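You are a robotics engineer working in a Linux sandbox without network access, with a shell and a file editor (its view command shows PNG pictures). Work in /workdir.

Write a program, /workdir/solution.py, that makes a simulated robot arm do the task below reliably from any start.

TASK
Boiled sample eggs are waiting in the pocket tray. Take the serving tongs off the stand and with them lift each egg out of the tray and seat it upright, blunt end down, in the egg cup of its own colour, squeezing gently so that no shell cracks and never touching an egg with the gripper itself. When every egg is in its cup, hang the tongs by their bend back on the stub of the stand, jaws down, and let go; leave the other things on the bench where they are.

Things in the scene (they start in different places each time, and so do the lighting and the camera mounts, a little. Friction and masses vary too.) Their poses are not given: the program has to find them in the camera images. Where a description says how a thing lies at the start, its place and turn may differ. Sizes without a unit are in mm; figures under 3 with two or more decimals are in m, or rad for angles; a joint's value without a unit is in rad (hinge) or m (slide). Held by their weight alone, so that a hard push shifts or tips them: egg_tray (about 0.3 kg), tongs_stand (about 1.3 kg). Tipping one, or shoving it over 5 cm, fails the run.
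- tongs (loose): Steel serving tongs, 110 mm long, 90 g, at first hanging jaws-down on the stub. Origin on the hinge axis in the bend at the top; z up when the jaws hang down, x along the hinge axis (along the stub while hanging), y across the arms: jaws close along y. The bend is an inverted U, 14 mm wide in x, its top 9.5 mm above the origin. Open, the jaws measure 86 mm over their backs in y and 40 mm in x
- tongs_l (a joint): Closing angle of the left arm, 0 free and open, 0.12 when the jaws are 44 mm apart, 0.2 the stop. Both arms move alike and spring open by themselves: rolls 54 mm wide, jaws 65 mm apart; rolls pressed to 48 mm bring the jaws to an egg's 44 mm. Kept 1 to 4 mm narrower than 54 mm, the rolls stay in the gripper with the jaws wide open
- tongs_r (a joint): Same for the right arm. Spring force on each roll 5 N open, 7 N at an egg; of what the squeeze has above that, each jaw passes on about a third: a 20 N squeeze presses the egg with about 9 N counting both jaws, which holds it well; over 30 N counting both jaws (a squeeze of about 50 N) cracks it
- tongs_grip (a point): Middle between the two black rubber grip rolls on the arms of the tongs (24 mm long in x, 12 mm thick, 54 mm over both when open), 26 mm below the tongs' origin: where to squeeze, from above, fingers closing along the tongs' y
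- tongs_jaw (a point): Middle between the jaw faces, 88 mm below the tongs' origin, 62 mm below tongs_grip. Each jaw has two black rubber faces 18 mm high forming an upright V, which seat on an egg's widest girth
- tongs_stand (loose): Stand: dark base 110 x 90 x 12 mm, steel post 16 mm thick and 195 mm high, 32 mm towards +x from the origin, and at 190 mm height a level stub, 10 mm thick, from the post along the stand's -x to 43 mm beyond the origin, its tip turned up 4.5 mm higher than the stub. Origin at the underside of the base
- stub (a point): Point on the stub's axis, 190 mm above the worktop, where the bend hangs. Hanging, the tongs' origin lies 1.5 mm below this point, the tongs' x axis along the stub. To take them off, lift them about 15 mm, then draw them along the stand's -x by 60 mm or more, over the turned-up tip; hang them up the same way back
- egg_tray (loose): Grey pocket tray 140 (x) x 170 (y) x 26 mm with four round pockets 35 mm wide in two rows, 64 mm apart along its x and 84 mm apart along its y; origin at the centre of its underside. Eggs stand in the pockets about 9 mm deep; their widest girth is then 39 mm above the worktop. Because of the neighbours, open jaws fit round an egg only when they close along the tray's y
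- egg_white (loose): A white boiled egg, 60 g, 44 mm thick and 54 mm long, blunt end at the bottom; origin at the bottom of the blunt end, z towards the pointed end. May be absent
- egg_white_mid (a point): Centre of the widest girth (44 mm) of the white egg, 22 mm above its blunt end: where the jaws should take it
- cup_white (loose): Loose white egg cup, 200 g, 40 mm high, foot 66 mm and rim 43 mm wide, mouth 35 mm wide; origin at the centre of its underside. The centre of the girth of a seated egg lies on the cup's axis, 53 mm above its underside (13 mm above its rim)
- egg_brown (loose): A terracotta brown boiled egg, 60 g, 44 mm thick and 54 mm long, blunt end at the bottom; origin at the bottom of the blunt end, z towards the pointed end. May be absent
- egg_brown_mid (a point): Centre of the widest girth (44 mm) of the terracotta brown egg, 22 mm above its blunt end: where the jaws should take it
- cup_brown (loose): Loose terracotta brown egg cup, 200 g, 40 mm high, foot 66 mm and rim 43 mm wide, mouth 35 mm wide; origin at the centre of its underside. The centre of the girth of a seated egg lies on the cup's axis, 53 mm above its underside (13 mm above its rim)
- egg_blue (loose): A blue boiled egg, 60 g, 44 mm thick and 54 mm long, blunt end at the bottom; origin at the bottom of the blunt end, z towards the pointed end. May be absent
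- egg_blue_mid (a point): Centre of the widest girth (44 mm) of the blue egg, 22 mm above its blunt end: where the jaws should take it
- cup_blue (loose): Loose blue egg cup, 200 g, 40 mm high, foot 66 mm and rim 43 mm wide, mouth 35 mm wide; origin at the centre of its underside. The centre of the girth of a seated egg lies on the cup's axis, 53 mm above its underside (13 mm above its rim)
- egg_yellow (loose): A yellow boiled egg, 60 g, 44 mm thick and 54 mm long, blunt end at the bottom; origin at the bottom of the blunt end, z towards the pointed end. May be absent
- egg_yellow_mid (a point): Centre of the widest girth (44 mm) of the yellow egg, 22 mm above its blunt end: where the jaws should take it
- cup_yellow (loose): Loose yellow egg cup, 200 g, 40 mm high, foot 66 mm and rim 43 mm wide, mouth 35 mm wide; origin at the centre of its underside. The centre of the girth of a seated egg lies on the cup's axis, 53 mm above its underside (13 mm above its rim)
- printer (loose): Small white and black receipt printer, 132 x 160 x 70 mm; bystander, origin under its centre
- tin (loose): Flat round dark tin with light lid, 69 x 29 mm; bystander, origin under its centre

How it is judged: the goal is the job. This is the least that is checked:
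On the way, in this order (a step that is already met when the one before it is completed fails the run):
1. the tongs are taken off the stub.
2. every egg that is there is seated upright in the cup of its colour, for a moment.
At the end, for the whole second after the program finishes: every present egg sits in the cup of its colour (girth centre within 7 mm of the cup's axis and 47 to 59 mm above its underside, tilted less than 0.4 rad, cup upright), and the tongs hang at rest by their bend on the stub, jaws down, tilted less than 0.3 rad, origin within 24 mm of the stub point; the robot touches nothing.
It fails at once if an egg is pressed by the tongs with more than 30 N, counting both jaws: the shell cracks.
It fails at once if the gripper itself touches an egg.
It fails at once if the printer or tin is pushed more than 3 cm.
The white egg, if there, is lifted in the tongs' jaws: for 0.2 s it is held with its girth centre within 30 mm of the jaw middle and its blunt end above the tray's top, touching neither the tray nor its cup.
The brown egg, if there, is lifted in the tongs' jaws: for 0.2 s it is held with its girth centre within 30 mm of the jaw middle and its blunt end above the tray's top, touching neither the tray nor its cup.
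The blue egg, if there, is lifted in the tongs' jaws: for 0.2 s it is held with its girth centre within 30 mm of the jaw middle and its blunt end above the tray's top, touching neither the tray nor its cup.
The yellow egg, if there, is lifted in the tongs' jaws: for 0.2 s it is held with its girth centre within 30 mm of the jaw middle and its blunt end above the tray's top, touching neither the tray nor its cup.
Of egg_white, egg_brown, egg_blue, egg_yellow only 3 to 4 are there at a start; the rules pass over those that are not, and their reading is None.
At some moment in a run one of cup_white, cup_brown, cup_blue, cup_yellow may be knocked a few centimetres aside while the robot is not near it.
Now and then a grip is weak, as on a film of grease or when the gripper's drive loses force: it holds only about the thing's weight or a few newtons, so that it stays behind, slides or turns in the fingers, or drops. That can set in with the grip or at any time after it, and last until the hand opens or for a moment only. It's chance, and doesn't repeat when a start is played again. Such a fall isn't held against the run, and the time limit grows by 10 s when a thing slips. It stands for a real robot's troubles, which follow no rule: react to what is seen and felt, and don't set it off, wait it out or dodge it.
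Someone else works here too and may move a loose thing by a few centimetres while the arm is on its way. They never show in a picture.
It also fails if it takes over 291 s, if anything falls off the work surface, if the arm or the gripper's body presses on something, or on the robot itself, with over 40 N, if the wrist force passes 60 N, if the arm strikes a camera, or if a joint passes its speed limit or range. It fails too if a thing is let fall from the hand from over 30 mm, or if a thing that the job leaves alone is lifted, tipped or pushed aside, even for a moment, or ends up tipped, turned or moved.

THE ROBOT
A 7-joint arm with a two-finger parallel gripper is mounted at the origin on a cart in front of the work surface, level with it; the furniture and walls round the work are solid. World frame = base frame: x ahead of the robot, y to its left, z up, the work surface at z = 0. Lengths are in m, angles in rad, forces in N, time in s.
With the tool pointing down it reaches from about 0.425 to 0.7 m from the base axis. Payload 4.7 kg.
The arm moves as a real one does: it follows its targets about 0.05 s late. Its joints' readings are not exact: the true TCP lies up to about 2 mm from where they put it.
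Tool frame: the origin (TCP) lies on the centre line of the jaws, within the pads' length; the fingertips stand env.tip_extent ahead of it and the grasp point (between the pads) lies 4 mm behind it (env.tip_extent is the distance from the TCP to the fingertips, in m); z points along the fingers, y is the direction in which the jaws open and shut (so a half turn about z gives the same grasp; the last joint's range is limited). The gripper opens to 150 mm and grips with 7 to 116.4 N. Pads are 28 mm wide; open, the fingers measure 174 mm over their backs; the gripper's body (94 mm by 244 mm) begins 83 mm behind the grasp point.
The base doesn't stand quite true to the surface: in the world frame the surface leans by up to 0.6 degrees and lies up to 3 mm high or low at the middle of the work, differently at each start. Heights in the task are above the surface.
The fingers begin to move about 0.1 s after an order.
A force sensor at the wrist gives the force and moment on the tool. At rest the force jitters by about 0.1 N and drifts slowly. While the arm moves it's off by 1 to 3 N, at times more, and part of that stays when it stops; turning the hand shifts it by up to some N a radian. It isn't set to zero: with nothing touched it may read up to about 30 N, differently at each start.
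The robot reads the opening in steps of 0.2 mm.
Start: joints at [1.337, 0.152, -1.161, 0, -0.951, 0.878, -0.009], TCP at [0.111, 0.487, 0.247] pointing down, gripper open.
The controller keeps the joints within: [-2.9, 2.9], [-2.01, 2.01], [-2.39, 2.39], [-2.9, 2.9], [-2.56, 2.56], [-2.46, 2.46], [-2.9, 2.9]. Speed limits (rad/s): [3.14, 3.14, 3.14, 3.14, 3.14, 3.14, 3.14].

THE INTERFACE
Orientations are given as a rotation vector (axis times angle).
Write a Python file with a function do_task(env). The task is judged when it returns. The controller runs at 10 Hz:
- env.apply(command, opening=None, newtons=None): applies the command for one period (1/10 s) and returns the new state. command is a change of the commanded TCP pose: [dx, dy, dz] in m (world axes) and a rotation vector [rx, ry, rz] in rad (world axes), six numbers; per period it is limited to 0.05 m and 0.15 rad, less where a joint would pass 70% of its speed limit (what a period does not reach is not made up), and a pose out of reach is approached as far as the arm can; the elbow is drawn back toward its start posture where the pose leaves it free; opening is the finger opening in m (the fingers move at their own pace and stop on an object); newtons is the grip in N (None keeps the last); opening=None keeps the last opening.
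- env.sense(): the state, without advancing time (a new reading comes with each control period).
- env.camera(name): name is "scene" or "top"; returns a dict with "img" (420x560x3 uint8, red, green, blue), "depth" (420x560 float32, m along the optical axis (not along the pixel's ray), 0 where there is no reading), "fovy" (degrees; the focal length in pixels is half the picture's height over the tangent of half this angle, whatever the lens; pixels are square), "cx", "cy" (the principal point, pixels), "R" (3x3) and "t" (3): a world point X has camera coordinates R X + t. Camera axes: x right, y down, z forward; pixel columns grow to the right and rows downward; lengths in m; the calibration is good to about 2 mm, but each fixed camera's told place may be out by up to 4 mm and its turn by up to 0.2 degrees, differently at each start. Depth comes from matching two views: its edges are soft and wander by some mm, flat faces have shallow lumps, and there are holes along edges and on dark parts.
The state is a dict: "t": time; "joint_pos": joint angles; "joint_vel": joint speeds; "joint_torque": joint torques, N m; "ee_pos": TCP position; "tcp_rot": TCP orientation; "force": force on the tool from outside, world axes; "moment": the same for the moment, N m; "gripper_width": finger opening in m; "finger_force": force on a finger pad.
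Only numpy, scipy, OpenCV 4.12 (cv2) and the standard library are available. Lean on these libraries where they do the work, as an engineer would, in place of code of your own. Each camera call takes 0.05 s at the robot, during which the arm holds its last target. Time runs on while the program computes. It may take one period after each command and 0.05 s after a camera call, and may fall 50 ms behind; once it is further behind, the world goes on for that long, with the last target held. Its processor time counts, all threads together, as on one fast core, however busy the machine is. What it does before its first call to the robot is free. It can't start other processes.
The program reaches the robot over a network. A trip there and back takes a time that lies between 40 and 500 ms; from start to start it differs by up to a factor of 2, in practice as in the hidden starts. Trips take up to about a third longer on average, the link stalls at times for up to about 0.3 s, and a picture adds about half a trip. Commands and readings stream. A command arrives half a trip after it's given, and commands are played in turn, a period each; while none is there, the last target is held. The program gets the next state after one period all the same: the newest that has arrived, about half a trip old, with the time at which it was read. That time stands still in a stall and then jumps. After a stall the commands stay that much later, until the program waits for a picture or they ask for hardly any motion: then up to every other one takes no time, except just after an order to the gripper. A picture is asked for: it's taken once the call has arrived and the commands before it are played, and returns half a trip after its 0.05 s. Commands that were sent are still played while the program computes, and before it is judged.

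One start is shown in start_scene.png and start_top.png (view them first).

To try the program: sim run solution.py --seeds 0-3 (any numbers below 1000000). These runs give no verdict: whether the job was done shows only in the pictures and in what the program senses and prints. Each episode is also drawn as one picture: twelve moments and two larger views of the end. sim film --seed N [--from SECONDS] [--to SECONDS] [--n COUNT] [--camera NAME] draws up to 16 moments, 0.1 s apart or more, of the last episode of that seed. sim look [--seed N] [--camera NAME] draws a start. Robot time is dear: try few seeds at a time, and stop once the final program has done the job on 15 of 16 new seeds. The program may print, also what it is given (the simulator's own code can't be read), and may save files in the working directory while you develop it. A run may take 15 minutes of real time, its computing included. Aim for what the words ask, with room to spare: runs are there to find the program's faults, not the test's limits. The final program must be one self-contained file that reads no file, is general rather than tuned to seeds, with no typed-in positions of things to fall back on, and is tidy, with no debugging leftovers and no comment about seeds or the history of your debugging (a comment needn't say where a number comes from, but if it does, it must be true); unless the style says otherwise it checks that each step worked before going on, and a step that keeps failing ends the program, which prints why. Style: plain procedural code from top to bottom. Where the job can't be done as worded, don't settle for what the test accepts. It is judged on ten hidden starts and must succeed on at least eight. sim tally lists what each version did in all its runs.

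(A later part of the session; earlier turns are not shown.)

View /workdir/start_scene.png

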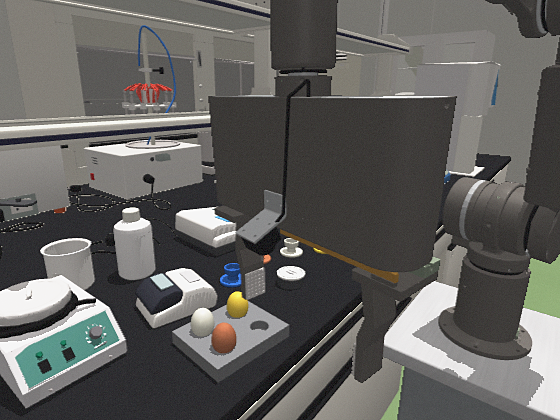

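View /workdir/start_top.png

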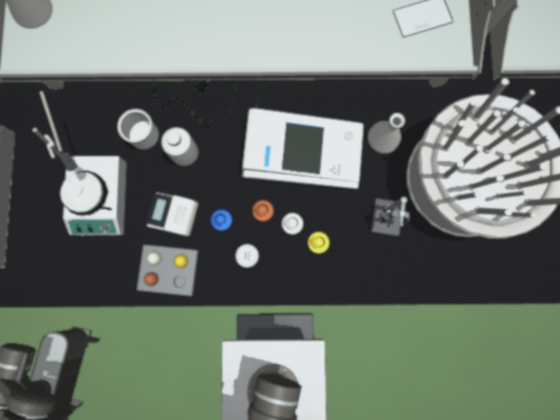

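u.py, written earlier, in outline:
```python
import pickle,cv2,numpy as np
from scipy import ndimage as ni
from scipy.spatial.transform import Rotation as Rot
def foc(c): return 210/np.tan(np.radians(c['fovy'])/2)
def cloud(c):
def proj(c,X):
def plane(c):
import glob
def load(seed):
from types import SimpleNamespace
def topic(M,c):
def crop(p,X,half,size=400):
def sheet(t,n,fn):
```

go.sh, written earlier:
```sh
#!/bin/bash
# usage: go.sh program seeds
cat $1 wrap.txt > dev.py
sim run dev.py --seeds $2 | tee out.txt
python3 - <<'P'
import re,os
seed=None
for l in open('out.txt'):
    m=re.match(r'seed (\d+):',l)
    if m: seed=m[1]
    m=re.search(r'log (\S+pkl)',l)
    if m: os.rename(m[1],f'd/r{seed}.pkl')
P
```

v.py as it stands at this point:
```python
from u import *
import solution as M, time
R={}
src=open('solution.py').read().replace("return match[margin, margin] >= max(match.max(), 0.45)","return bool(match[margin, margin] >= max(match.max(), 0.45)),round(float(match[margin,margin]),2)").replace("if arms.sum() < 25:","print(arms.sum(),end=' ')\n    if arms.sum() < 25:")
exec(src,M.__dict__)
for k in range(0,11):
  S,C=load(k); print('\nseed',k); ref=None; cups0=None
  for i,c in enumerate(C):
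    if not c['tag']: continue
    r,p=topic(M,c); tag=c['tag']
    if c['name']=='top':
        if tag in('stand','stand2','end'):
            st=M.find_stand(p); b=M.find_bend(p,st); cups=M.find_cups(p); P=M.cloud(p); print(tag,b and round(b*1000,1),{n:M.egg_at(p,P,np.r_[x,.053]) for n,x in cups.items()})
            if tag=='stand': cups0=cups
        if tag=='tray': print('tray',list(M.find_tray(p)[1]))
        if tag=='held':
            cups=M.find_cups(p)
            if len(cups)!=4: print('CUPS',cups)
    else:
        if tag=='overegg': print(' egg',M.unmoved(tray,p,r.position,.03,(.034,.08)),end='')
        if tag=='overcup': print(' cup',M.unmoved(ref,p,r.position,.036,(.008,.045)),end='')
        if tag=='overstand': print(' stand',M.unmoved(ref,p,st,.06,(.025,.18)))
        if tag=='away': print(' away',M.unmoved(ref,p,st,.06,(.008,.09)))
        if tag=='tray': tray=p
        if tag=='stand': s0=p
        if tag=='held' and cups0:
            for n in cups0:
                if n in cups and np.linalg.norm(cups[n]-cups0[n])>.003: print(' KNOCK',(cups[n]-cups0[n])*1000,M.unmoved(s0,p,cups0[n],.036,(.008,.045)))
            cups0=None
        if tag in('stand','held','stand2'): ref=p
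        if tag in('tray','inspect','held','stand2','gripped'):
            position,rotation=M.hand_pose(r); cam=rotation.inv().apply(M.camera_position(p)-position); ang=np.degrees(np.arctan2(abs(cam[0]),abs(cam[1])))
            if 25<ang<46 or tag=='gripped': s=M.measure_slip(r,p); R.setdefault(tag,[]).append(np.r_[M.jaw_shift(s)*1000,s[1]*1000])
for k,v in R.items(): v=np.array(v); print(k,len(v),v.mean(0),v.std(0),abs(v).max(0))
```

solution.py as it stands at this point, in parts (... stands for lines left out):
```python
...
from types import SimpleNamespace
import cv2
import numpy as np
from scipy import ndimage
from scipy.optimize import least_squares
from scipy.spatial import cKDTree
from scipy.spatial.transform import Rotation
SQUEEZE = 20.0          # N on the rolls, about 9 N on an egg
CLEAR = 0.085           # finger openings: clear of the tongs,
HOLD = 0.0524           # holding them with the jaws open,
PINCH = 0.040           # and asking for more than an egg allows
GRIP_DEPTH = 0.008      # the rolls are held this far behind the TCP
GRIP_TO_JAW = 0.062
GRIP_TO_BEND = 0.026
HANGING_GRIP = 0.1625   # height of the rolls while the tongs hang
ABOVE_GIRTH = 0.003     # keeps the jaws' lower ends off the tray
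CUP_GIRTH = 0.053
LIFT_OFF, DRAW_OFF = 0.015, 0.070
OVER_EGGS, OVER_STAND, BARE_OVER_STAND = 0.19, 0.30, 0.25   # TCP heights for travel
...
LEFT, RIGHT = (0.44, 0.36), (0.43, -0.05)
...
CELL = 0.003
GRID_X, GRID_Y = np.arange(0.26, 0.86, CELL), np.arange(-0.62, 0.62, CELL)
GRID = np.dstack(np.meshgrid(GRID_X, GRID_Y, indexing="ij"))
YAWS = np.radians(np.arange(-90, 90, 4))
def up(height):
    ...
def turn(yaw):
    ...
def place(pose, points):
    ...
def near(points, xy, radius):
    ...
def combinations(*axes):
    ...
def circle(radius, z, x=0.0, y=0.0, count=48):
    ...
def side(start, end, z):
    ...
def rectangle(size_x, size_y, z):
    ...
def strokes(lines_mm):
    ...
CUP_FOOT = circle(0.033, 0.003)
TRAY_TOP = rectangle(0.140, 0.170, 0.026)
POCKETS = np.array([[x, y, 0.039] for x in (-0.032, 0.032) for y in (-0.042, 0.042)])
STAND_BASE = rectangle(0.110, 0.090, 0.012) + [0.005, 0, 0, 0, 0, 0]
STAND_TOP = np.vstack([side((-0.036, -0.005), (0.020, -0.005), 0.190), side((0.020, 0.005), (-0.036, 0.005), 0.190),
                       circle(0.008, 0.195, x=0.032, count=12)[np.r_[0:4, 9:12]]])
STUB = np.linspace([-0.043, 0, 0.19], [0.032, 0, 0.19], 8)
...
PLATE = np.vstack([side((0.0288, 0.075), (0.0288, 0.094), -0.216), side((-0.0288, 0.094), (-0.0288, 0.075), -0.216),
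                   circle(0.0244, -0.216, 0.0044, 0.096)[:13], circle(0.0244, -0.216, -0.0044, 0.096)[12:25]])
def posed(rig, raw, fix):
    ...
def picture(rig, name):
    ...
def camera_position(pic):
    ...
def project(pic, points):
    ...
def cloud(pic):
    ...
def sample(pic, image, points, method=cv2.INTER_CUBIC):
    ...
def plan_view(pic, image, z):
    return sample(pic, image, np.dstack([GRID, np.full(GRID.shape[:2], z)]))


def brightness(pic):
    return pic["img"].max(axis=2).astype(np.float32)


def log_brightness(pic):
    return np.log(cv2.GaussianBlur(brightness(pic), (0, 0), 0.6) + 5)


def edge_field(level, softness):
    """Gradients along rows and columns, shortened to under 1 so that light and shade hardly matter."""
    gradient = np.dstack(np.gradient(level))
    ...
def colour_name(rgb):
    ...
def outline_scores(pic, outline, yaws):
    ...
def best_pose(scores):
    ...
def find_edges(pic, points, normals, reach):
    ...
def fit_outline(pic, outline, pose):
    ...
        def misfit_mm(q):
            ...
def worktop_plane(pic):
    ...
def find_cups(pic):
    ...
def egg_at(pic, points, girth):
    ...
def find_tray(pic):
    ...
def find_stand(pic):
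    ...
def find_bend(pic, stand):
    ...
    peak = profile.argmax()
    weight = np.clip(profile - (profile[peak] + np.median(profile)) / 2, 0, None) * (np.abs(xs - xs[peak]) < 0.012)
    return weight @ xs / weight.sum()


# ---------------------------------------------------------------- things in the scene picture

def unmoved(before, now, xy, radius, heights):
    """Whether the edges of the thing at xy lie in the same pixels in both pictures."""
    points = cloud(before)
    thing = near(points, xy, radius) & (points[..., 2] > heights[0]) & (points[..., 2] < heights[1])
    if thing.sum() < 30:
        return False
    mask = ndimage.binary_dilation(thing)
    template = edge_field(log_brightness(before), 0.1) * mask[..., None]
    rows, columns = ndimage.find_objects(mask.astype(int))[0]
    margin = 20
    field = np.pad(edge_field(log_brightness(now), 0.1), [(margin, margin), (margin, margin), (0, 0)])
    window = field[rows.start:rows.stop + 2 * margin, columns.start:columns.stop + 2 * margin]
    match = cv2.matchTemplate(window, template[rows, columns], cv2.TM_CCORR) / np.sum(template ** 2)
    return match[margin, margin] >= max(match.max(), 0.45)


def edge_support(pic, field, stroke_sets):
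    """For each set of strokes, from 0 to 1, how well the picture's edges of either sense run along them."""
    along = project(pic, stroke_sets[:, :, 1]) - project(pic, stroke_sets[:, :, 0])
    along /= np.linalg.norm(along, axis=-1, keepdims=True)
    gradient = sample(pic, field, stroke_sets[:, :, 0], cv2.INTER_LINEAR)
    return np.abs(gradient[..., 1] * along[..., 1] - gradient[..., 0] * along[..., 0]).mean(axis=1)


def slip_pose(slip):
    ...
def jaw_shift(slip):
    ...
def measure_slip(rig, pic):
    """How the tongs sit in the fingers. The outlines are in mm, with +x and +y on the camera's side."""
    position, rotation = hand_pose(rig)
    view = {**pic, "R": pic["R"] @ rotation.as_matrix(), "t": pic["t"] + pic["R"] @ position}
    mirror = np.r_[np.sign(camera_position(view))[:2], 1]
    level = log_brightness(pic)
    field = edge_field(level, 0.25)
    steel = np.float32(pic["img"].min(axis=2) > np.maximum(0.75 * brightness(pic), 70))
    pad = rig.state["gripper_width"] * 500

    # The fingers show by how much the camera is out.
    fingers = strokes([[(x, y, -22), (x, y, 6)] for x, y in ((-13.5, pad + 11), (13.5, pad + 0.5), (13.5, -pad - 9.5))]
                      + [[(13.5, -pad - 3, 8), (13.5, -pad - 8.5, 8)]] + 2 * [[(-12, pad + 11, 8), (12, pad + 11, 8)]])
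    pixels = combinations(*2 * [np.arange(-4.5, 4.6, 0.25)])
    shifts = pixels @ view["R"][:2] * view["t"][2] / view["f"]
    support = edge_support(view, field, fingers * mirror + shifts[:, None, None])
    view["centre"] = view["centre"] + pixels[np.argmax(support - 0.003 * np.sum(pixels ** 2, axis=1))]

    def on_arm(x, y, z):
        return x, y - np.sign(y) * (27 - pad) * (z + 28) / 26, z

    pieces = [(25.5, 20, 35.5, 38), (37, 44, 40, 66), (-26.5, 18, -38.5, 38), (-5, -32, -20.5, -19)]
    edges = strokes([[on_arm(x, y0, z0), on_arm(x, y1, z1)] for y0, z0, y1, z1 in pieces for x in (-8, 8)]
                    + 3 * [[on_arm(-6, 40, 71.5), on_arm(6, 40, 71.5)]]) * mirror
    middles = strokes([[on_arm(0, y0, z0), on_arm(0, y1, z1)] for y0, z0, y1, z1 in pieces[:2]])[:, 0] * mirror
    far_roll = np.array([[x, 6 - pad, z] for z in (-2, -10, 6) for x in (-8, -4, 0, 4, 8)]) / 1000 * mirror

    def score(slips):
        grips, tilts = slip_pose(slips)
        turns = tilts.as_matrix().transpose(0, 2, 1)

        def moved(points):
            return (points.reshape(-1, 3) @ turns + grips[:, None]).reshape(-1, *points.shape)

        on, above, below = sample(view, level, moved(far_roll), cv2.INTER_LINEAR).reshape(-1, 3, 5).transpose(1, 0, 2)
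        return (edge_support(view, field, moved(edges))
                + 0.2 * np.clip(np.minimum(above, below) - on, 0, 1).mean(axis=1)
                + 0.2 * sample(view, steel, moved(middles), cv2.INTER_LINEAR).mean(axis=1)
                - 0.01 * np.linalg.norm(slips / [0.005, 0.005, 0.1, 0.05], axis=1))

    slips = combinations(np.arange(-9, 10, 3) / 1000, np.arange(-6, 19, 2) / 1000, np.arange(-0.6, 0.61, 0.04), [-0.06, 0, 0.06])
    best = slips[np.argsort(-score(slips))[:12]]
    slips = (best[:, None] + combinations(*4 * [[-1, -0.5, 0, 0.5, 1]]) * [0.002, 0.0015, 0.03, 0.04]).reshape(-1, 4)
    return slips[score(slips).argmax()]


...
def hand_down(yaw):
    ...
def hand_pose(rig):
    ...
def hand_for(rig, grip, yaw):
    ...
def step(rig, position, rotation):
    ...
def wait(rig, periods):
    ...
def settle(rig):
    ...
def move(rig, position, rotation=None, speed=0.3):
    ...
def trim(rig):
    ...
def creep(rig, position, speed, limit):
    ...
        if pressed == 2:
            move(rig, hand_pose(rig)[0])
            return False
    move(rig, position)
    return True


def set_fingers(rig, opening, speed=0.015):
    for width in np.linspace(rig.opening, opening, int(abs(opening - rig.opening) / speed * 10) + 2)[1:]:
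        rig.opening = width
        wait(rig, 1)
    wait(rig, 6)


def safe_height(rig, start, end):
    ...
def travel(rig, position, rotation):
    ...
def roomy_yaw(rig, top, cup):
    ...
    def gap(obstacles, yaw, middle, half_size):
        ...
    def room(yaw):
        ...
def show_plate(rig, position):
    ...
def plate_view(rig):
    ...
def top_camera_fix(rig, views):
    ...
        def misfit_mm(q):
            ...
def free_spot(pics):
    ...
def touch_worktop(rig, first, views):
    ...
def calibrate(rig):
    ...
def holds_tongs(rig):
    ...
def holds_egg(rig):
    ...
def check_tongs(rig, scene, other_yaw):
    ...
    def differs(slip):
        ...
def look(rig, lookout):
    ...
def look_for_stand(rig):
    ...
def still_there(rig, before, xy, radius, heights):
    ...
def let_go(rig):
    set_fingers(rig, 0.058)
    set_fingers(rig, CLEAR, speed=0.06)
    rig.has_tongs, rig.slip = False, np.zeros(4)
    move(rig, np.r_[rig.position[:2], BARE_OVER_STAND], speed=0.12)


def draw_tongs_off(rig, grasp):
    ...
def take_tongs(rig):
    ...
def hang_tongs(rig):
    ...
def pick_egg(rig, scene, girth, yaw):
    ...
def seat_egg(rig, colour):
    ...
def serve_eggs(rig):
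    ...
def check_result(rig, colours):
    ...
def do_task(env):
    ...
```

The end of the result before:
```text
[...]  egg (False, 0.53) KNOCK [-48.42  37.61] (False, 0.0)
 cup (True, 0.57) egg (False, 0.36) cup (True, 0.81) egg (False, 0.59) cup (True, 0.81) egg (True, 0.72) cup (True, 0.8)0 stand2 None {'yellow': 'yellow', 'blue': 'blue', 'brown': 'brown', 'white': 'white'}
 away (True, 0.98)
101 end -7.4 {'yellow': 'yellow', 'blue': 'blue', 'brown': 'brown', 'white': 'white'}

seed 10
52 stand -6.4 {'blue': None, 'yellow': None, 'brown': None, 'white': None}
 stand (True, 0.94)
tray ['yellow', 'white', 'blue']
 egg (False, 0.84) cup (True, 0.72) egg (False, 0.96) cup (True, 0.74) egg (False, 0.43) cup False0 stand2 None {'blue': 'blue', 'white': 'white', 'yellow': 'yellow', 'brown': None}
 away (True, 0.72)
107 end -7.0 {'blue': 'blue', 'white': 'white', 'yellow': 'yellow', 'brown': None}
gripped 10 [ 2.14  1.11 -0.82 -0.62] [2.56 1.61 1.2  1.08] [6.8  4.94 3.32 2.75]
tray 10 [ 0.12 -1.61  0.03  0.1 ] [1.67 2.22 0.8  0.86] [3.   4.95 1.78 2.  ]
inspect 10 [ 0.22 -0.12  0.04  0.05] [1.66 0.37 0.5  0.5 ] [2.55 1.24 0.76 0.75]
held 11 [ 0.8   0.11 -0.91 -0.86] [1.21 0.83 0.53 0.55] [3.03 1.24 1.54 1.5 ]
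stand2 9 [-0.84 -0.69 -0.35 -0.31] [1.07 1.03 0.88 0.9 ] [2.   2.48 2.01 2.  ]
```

```bash
cd /workdir; python3 - <<'E'
s=open('solution.py').read()
a=s.index("def unmoved"); b=s.index("def edge_support")
s=s[:a]+'''def unmoved(before, now, xy, radius, heights):
    """Whether the edges of the thing at xy lie in the same pixels in both pictures, where the hand does not hide it."""
    points = cloud(before)
    thing = near(points, xy, radius) & (points[..., 2] > heights[0]) & (points[..., 2] < heights[1])
    hidden = (points[..., 2] > heights[1]) | (cloud(now)[..., 2] > heights[1])
    mask = ndimage.binary_dilation(thing, iterations=2) & ~ndimage.binary_dilation(hidden & near(points, xy, 0.5))
    if np.sum(mask & thing) < 30:
        return False
    rows, columns = np.nonzero(mask)
    old, new = (np.dstack([edge_field(log_level(pic["img"][..., k]), 0.1) for k in range(3)]) for pic in (before, now))
    shifts = combinations(range(-5, 6), range(-5, 6))
    shifted = new[(rows + shifts[:, :1]) % new.shape[0], (columns + shifts[:, 1:]) % new.shape[1]]
    match = np.sum(shifted * old[mask], axis=(1, 2)) / np.sum(old[mask] ** 2)
    return not shifts[match.argmax()].any() and match.max() > 0.4


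'''+s[b:]
s=s.replace('''def log_brightness(pic):
    return np.log(cv2.GaussianBlur(brightness(pic), (0, 0), 0.6) + 5)''','''def log_level(channel):
    return np.log(cv2.GaussianBlur(np.float32(channel), (0, 0), 0.6) + 5)''').replace("level = log_brightness(pic)","level = log_level(brightness(pic))")
s=s.replace("~ndimage.binary_dilation(hidden & near(points, xy, 0.5))","~hidden")
open('solution.py','w').write(s)
s=open('v.py').read()
s=s.replace('"return match[margin, margin] >= max(match.max(), 0.45)","return bool(match[margin, margin] >= max(match.max(), 0.45)),round(float(match[margin,margin]),2)"','"return not shifts[match.argmax()].any() and match.max() > 0.4","return shifts[match.argmax()].tolist(),round(float(match.max()),2)"')
s=s.replace("if tag in('tray','inspect','held','stand2','gripped'):","if 0:").replace("print(tag,b and","0 and print(tag,b and").replace("print('tray',","0 and print('tray',")
open('v.py','w').write(s)
E
python3 v.py
```

```text

seed 0
50  stand ([0, 0], 0.76)
 egg ([0, 0], 0.61) KNOCK [-67.43  10.31] ([3, 4], 0.28)
 cup ([0, 0], 0.77) egg ([0, 2], 0.52) cup ([1, 0], 0.38) egg ([2, 3], 0.4)
seed 1
61  stand ([0, 0], 0.95)
 egg ([1, 1], 0.76) KNOCK [-38.63  58.48] ([-2, -2], 0.23)
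 cup ([0, 0], 0.71) egg ([0, 2], 0.62) cup ([0, 0], 0.52) egg ([0, 1], 0.71) cup ([0, 0], 0.78)2  away ([0, 0], 0.99)
89 
seed 2
81  stand ([0, 0], 0.94)
 egg ([0, 1], 0.79) KNOCK [-28.95  35.84] ([4, 3], 0.19)
 cup ([0, 0], 0.79) egg ([0, 0], 0.84) cup ([0, 0], 0.9) egg ([0, 0], 0.71) cup ([0, 0], 0.9) egg ([0, 0], 0.69) cup ([0, 0], 0.78)0  away ([0, 0], 0.98)
80 
seed 3
67 
seed 4
111  stand ([0, 0], 0.89)
 egg ([0, 0], 0.62) cup ([0, 0], 0.36) egg ([0, 1], 0.57) cup ([1, -1], 0.43) egg ([0, 1], 0.74) cup ([1, 0], 0.45)4  away ([0, 0], 0.91)
87 
seed 5
69  stand ([0, 0], 0.9)
 egg ([0, 0], 0.53) cup ([0, 0], 0.65) egg ([0, 0], 0.57) cup ([0, 0], 0.7) egg ([5, -1], 0.6) cup ([0, 0], 0.9)2  away ([0, 0], 0.81)
79 
seed 6
62  stand ([0, 0], 0.97)
 egg ([1, 0], 0.82) cup ([0, 0], 0.65) egg ([0, 0], 0.73) cup ([0, 0], 0.52) egg ([0, 1], 0.64) cup ([0, 0], 0.64)0  away ([0, 0], 0.97)
112 
seed 7
78  stand ([0, 0], 0.82)
 egg ([0, 0], 0.53) KNOCK [-50.71 -25.65] ([3, 3], 0.14)
 cup ([1, 0], 0.44) egg ([1, 2], 0.6) cup ([0, -1], 0.4) egg ([0, 2], 0.48) cup ([1, 0], 0.39)6  away ([0, 0], 0.79)
71 
seed 8
93  stand ([0, 0], 0.89)
 egg ([1, 0], 0.53) cup ([1, -1], 0.34) egg ([1, 1], 0.6) cup ([0, 0], 0.58) egg ([1, 2], 0.79) cup ([1, 0], 0.62) egg ([0, 1], 0.47) cup ([1, 0], 0.46)0  away ([0, 0], 0.7)
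81 
seed 9
101  stand ([0, 0], 0.96)
 egg ([0, 0], 0.61) KNOCK [-48.42  37.61] ([-2, 1], 0.3)
 cup ([0, 0], 0.54) egg ([0, 1], 0.52) cup ([0, 0], 0.77) egg ([0, 0], 0.67) cup ([0, 0], 0.77) egg ([0, 1], 0.74) cup ([0, 0], 0.82)0  away ([0, 0], 0.99)
101 
seed 10
52  stand ([0, 0], 0.97)
 egg ([1, 0], 0.78) cup ([0, 0], 0.7) egg ([0, 0], 0.95) cup ([0, 0], 0.76) egg ([0, 1], 0.46) cup False0  away ([0, 0], 0.77)
107
```

```bash
cd /workdir; cat > v2.py <<'E'
from u import *
import solution as M
t=[]
for k in (1,8,0):
  S,C=load(k); print(k,[np.round(M.fit_outline(p,M.TRAY_TOP,M.best_pose(M.outline_scores(p,M.TRAY_TOP,M.YAWS)))[0]*1000,1).tolist() for p in [topic(M,c)[1] for c in C if c['name']=='top' and c['tag'] in('tray','placed')]])
  ref=topic(M,[c for c in C if c['name']=='scene' and c['tag']=='tray'][0])[1]
  for c in [c for c in C if c['name']=='scene' and c['tag']=='overegg'][:2]:
    r,p=topic(M,c); X=np.r_[r.position[:2],.045]
    t+=[crop(ref,X,.05),crop(p,X,.05)]
sheet(t,4,'pics/a.png')
E
python3 v2.py
```

View /workdir/pics/a.png

```text
1 [[452.8, 313.1, 31.2], [451.3, 310.1, 35.9], [709.7, -223.0, 1453.3], [451.8, 310.7, 36.2]]
8 [[399.4, 287.4, 515.7], [709.5, -224.0, 1451.0], [709.5, -224.0, 1450.9], [397.5, 284.4, 498.6], [397.6, 284.4, 498.1]]
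0 [[517.3, 291.1, 6.1], [514.6, 288.7, -3.1], [514.6, 288.7, -3.1]]
```

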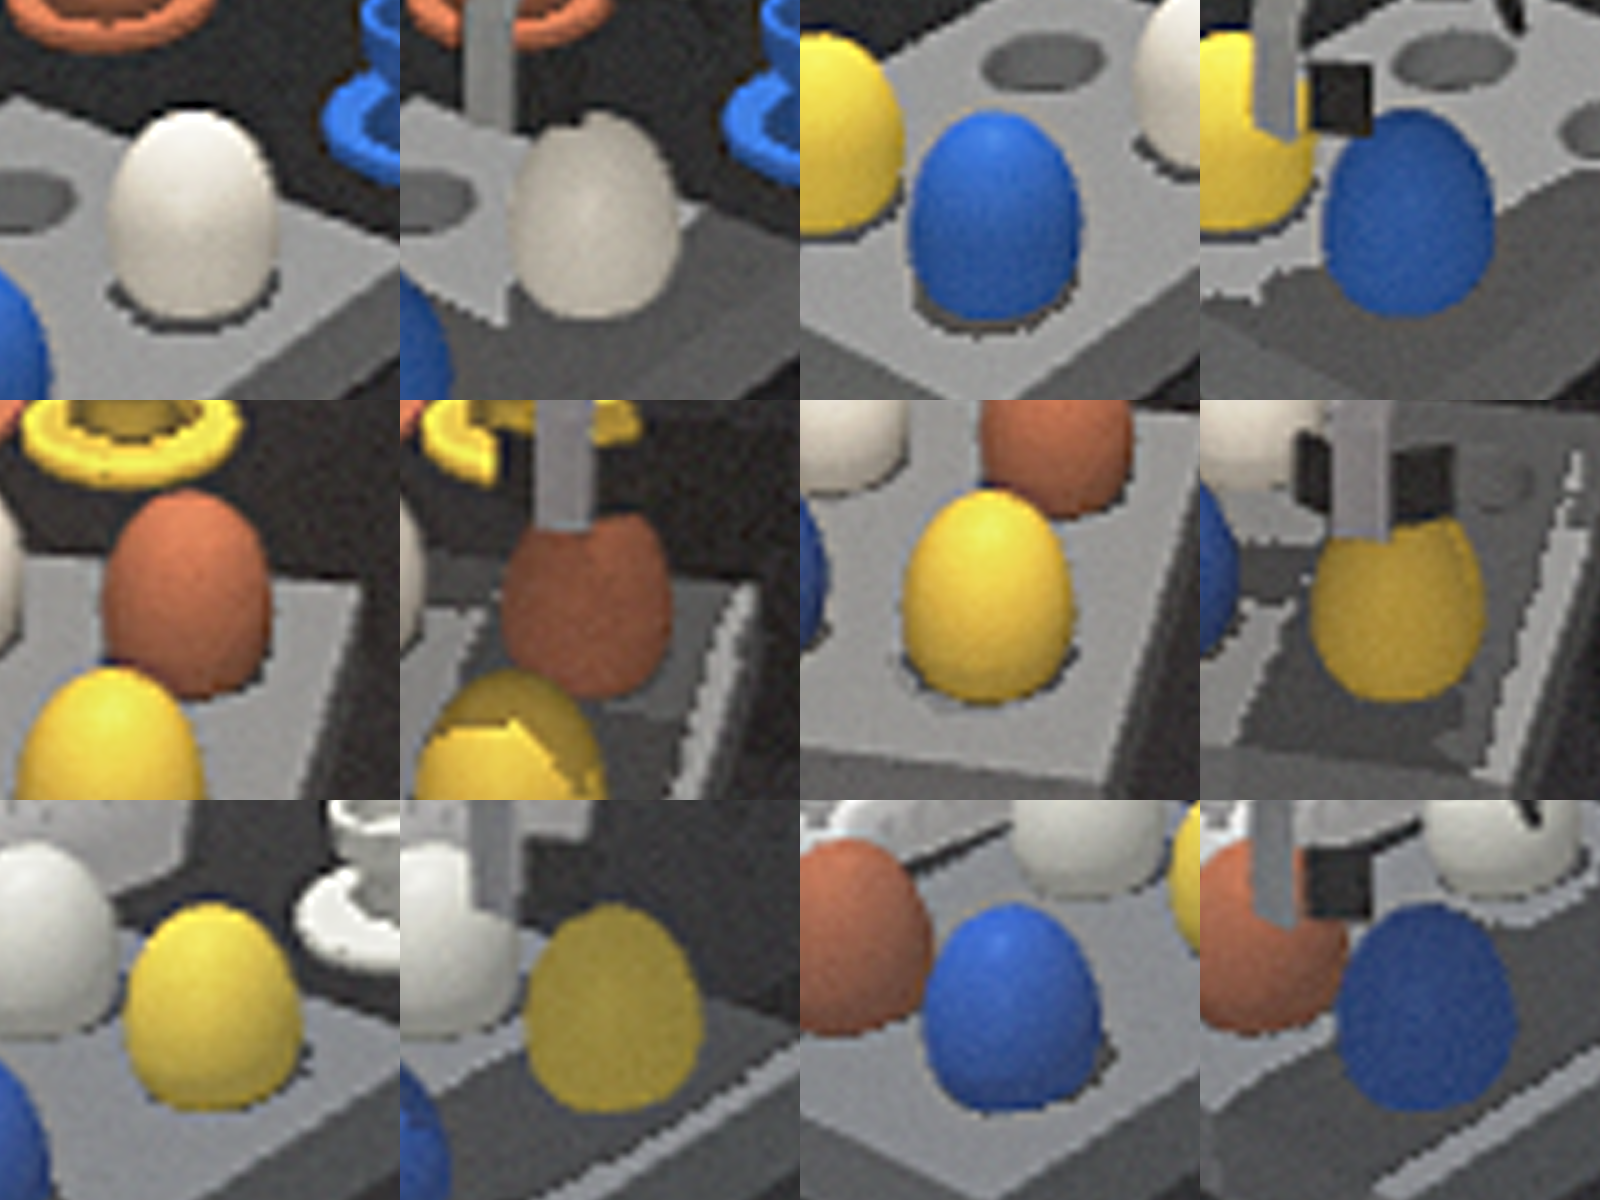

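```bash
cd /workdir; sed -i 's/return not shifts\[match.argmax()\].any() and match.max() > 0.4/return np.abs(shifts[match.argmax()]).max() <= 1 and match.max() > 0.45/; s/log_level(pic\["img"\]\[..., k\]), 0.1)/log_level(pic["img"][..., k]), 0.15)/' solution.py
./go.sh solution.py 3,7,11,12
cat > rep.py <<'E'
from u import *
import solution as M, sys
t=[]
for k in map(int,sys.argv[1:]):
    S,C=load(k); print('seed',k)
    trays=[]
    for c in C:
        r,p=topic(M,c)
        if c['name']=='top' and c['who']=='serve_eggs/look/picture': trays.append(np.round(M.fit_outline(p,M.TRAY_TOP,M.best_pose(M.outline_scores(p,M.TRAY_TOP,M.YAWS)))[0]*1000,1).tolist())
        if c['name']=='scene': last=(r,p)
    print(' tray',trays)
    r,p=last; z=[];hz=[];w=[]
    for a,b in zip(S,S[1:]):
        r.state=b
        if b['who'].endswith('seat_egg/set_fingers/wait/step') and 'set_fingers' not in a['who']: z.append(M.hand_pose(r)[0][2]*1000-110); w.append(b['gripper_width']*1000)
        if 'hang_tongs/let_go' in b['who'] and 'let_go' not in a['who']: hz.append(M.hand_pose(r)[0][2]*1000-154.5)
    print(' seat',np.array(z),'width',np.array(w),'hang',np.array(hz))
    X=np.mean([np.r_[c,.07] for c in r.cups.values()]+2*[np.r_[r.stand[:2],.13]],0)
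    im=crop(p,X,.2,640); cv2.putText(im,str(k),(5,25),0,.9,(0,255,0),2); t.append(im)
sheet(t,min(len(t),3 if len(t)!=4 else 2),'pics/a.png')
E
python3 rep.py 3 7 11 12
```

View /workdir/pics/a.png

```text
seed 3: ran (157.95 s, 10.76 s of it while the program computed)
  peaks (forces smoothed over 0.04 s; joint_speed as a share of its limit): {'wrist_N': 16.39, 'joint_speed': 0.31}; upsets: ['cup_white was moved 25 mm at 5.4 s', 'cup_yellow knocked at 31.3 s']
  printed:
    log /workdir/d/run_1799222237129730
    The thing at [ 0.534 -0.076] may have been moved: looking again.
    Done: the blue, white, yellow eggs are in their cups and the tongs hang on the stub.
seed 7: ran (164.37 s, 11.74 s of it while the program computed)
  peaks (forces smoothed over 0.04 s; joint_speed as a share of its limit): {'wrist_N': 14.53, 'joint_speed': 0.29}; upsets: ['cup_brown knocked at 28.4 s']
  printed:
    log /workdir/d/run_1799222237108348
    The thing at [0.484 0.047] may have been moved: looking again.
    The thing at [0.448 0.138] may have been moved: looking again.
    Done: the blue, white, yellow eggs are in their cups and the tongs hang on the stub.
seed 11: stopped at 26.18 s: the arm or the gripper's body pressed on something with over 40 N (gripper body/arm wrist3 on dryer_c4) (26.18 s, 1.13 s of it while the program computed)
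  peaks (forces smoothed over 0.04 s; joint_speed as a share of its limit): {'wrist_N': 41.66, 'joint_speed': 0.3}; upsets: ['cup_blue knocked at 21.8 s']
  printed:
    log /workdir/d/run_1799222237585847
seed 12: ran (142.69 s, 6.03 s of it while the program computed)
  peaks (forces smoothed over 0.04 s; joint_speed as a share of its limit): {'wrist_N': 17.09, 'joint_speed': 0.29}; upsets: ['cup_brown knocked at 14.2 s']
  printed:
    log /workdir/d/run_1799222237589611
    The tongs did not come along: gripping them again.
    The tongs did not come along: gripping them again.
    The tongs did not come along: gripping them again.
    The tongs did not come along: gripping them again.
    The tongs did not come along: gripping them again.
    Stopped: the tongs could not be taken off the stub.
seed 3 drawn, picture: /workdir/pics/film_28_3.png
seed 7 drawn, picture: /workdir/pics/film_28_7.png
seed 11 drawn, picture: /workdir/pics/film_28_11.png
seed 12 drawn, picture: /workdir/pics/film_28_12.png
4 run
seed 3
 tray [[428.4, 331.1, -235.0], [426.6, 327.2, -253.4], [426.1, 323.8, -274.9]]
 seat [-2.11 -1.9  -1.27] width [47.28 47.12 47.12] hang [-1.74]
seed 7
 tray [[513.2, 270.8, -269.6], [512.0, 269.0, -249.4], [509.3, 266.6, -251.0]]
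 seat [ 1.73 -0.27 -1.27] width [47.12 47.12 47.12] hang [-1.35]
seed 11
 tray []
 seat [] width [] hang []
Traceback (most recent call last):
  File "/workdir/rep.py", line 18, in <module>
    X=np.mean([np.r_[c,.07] for c in r.cups.values()]+2*[np.r_[r.stand[:2],.13]],0)
                                                               ~~~~~~~^^^^
TypeError: 'NoneType' object is not subscriptable
```

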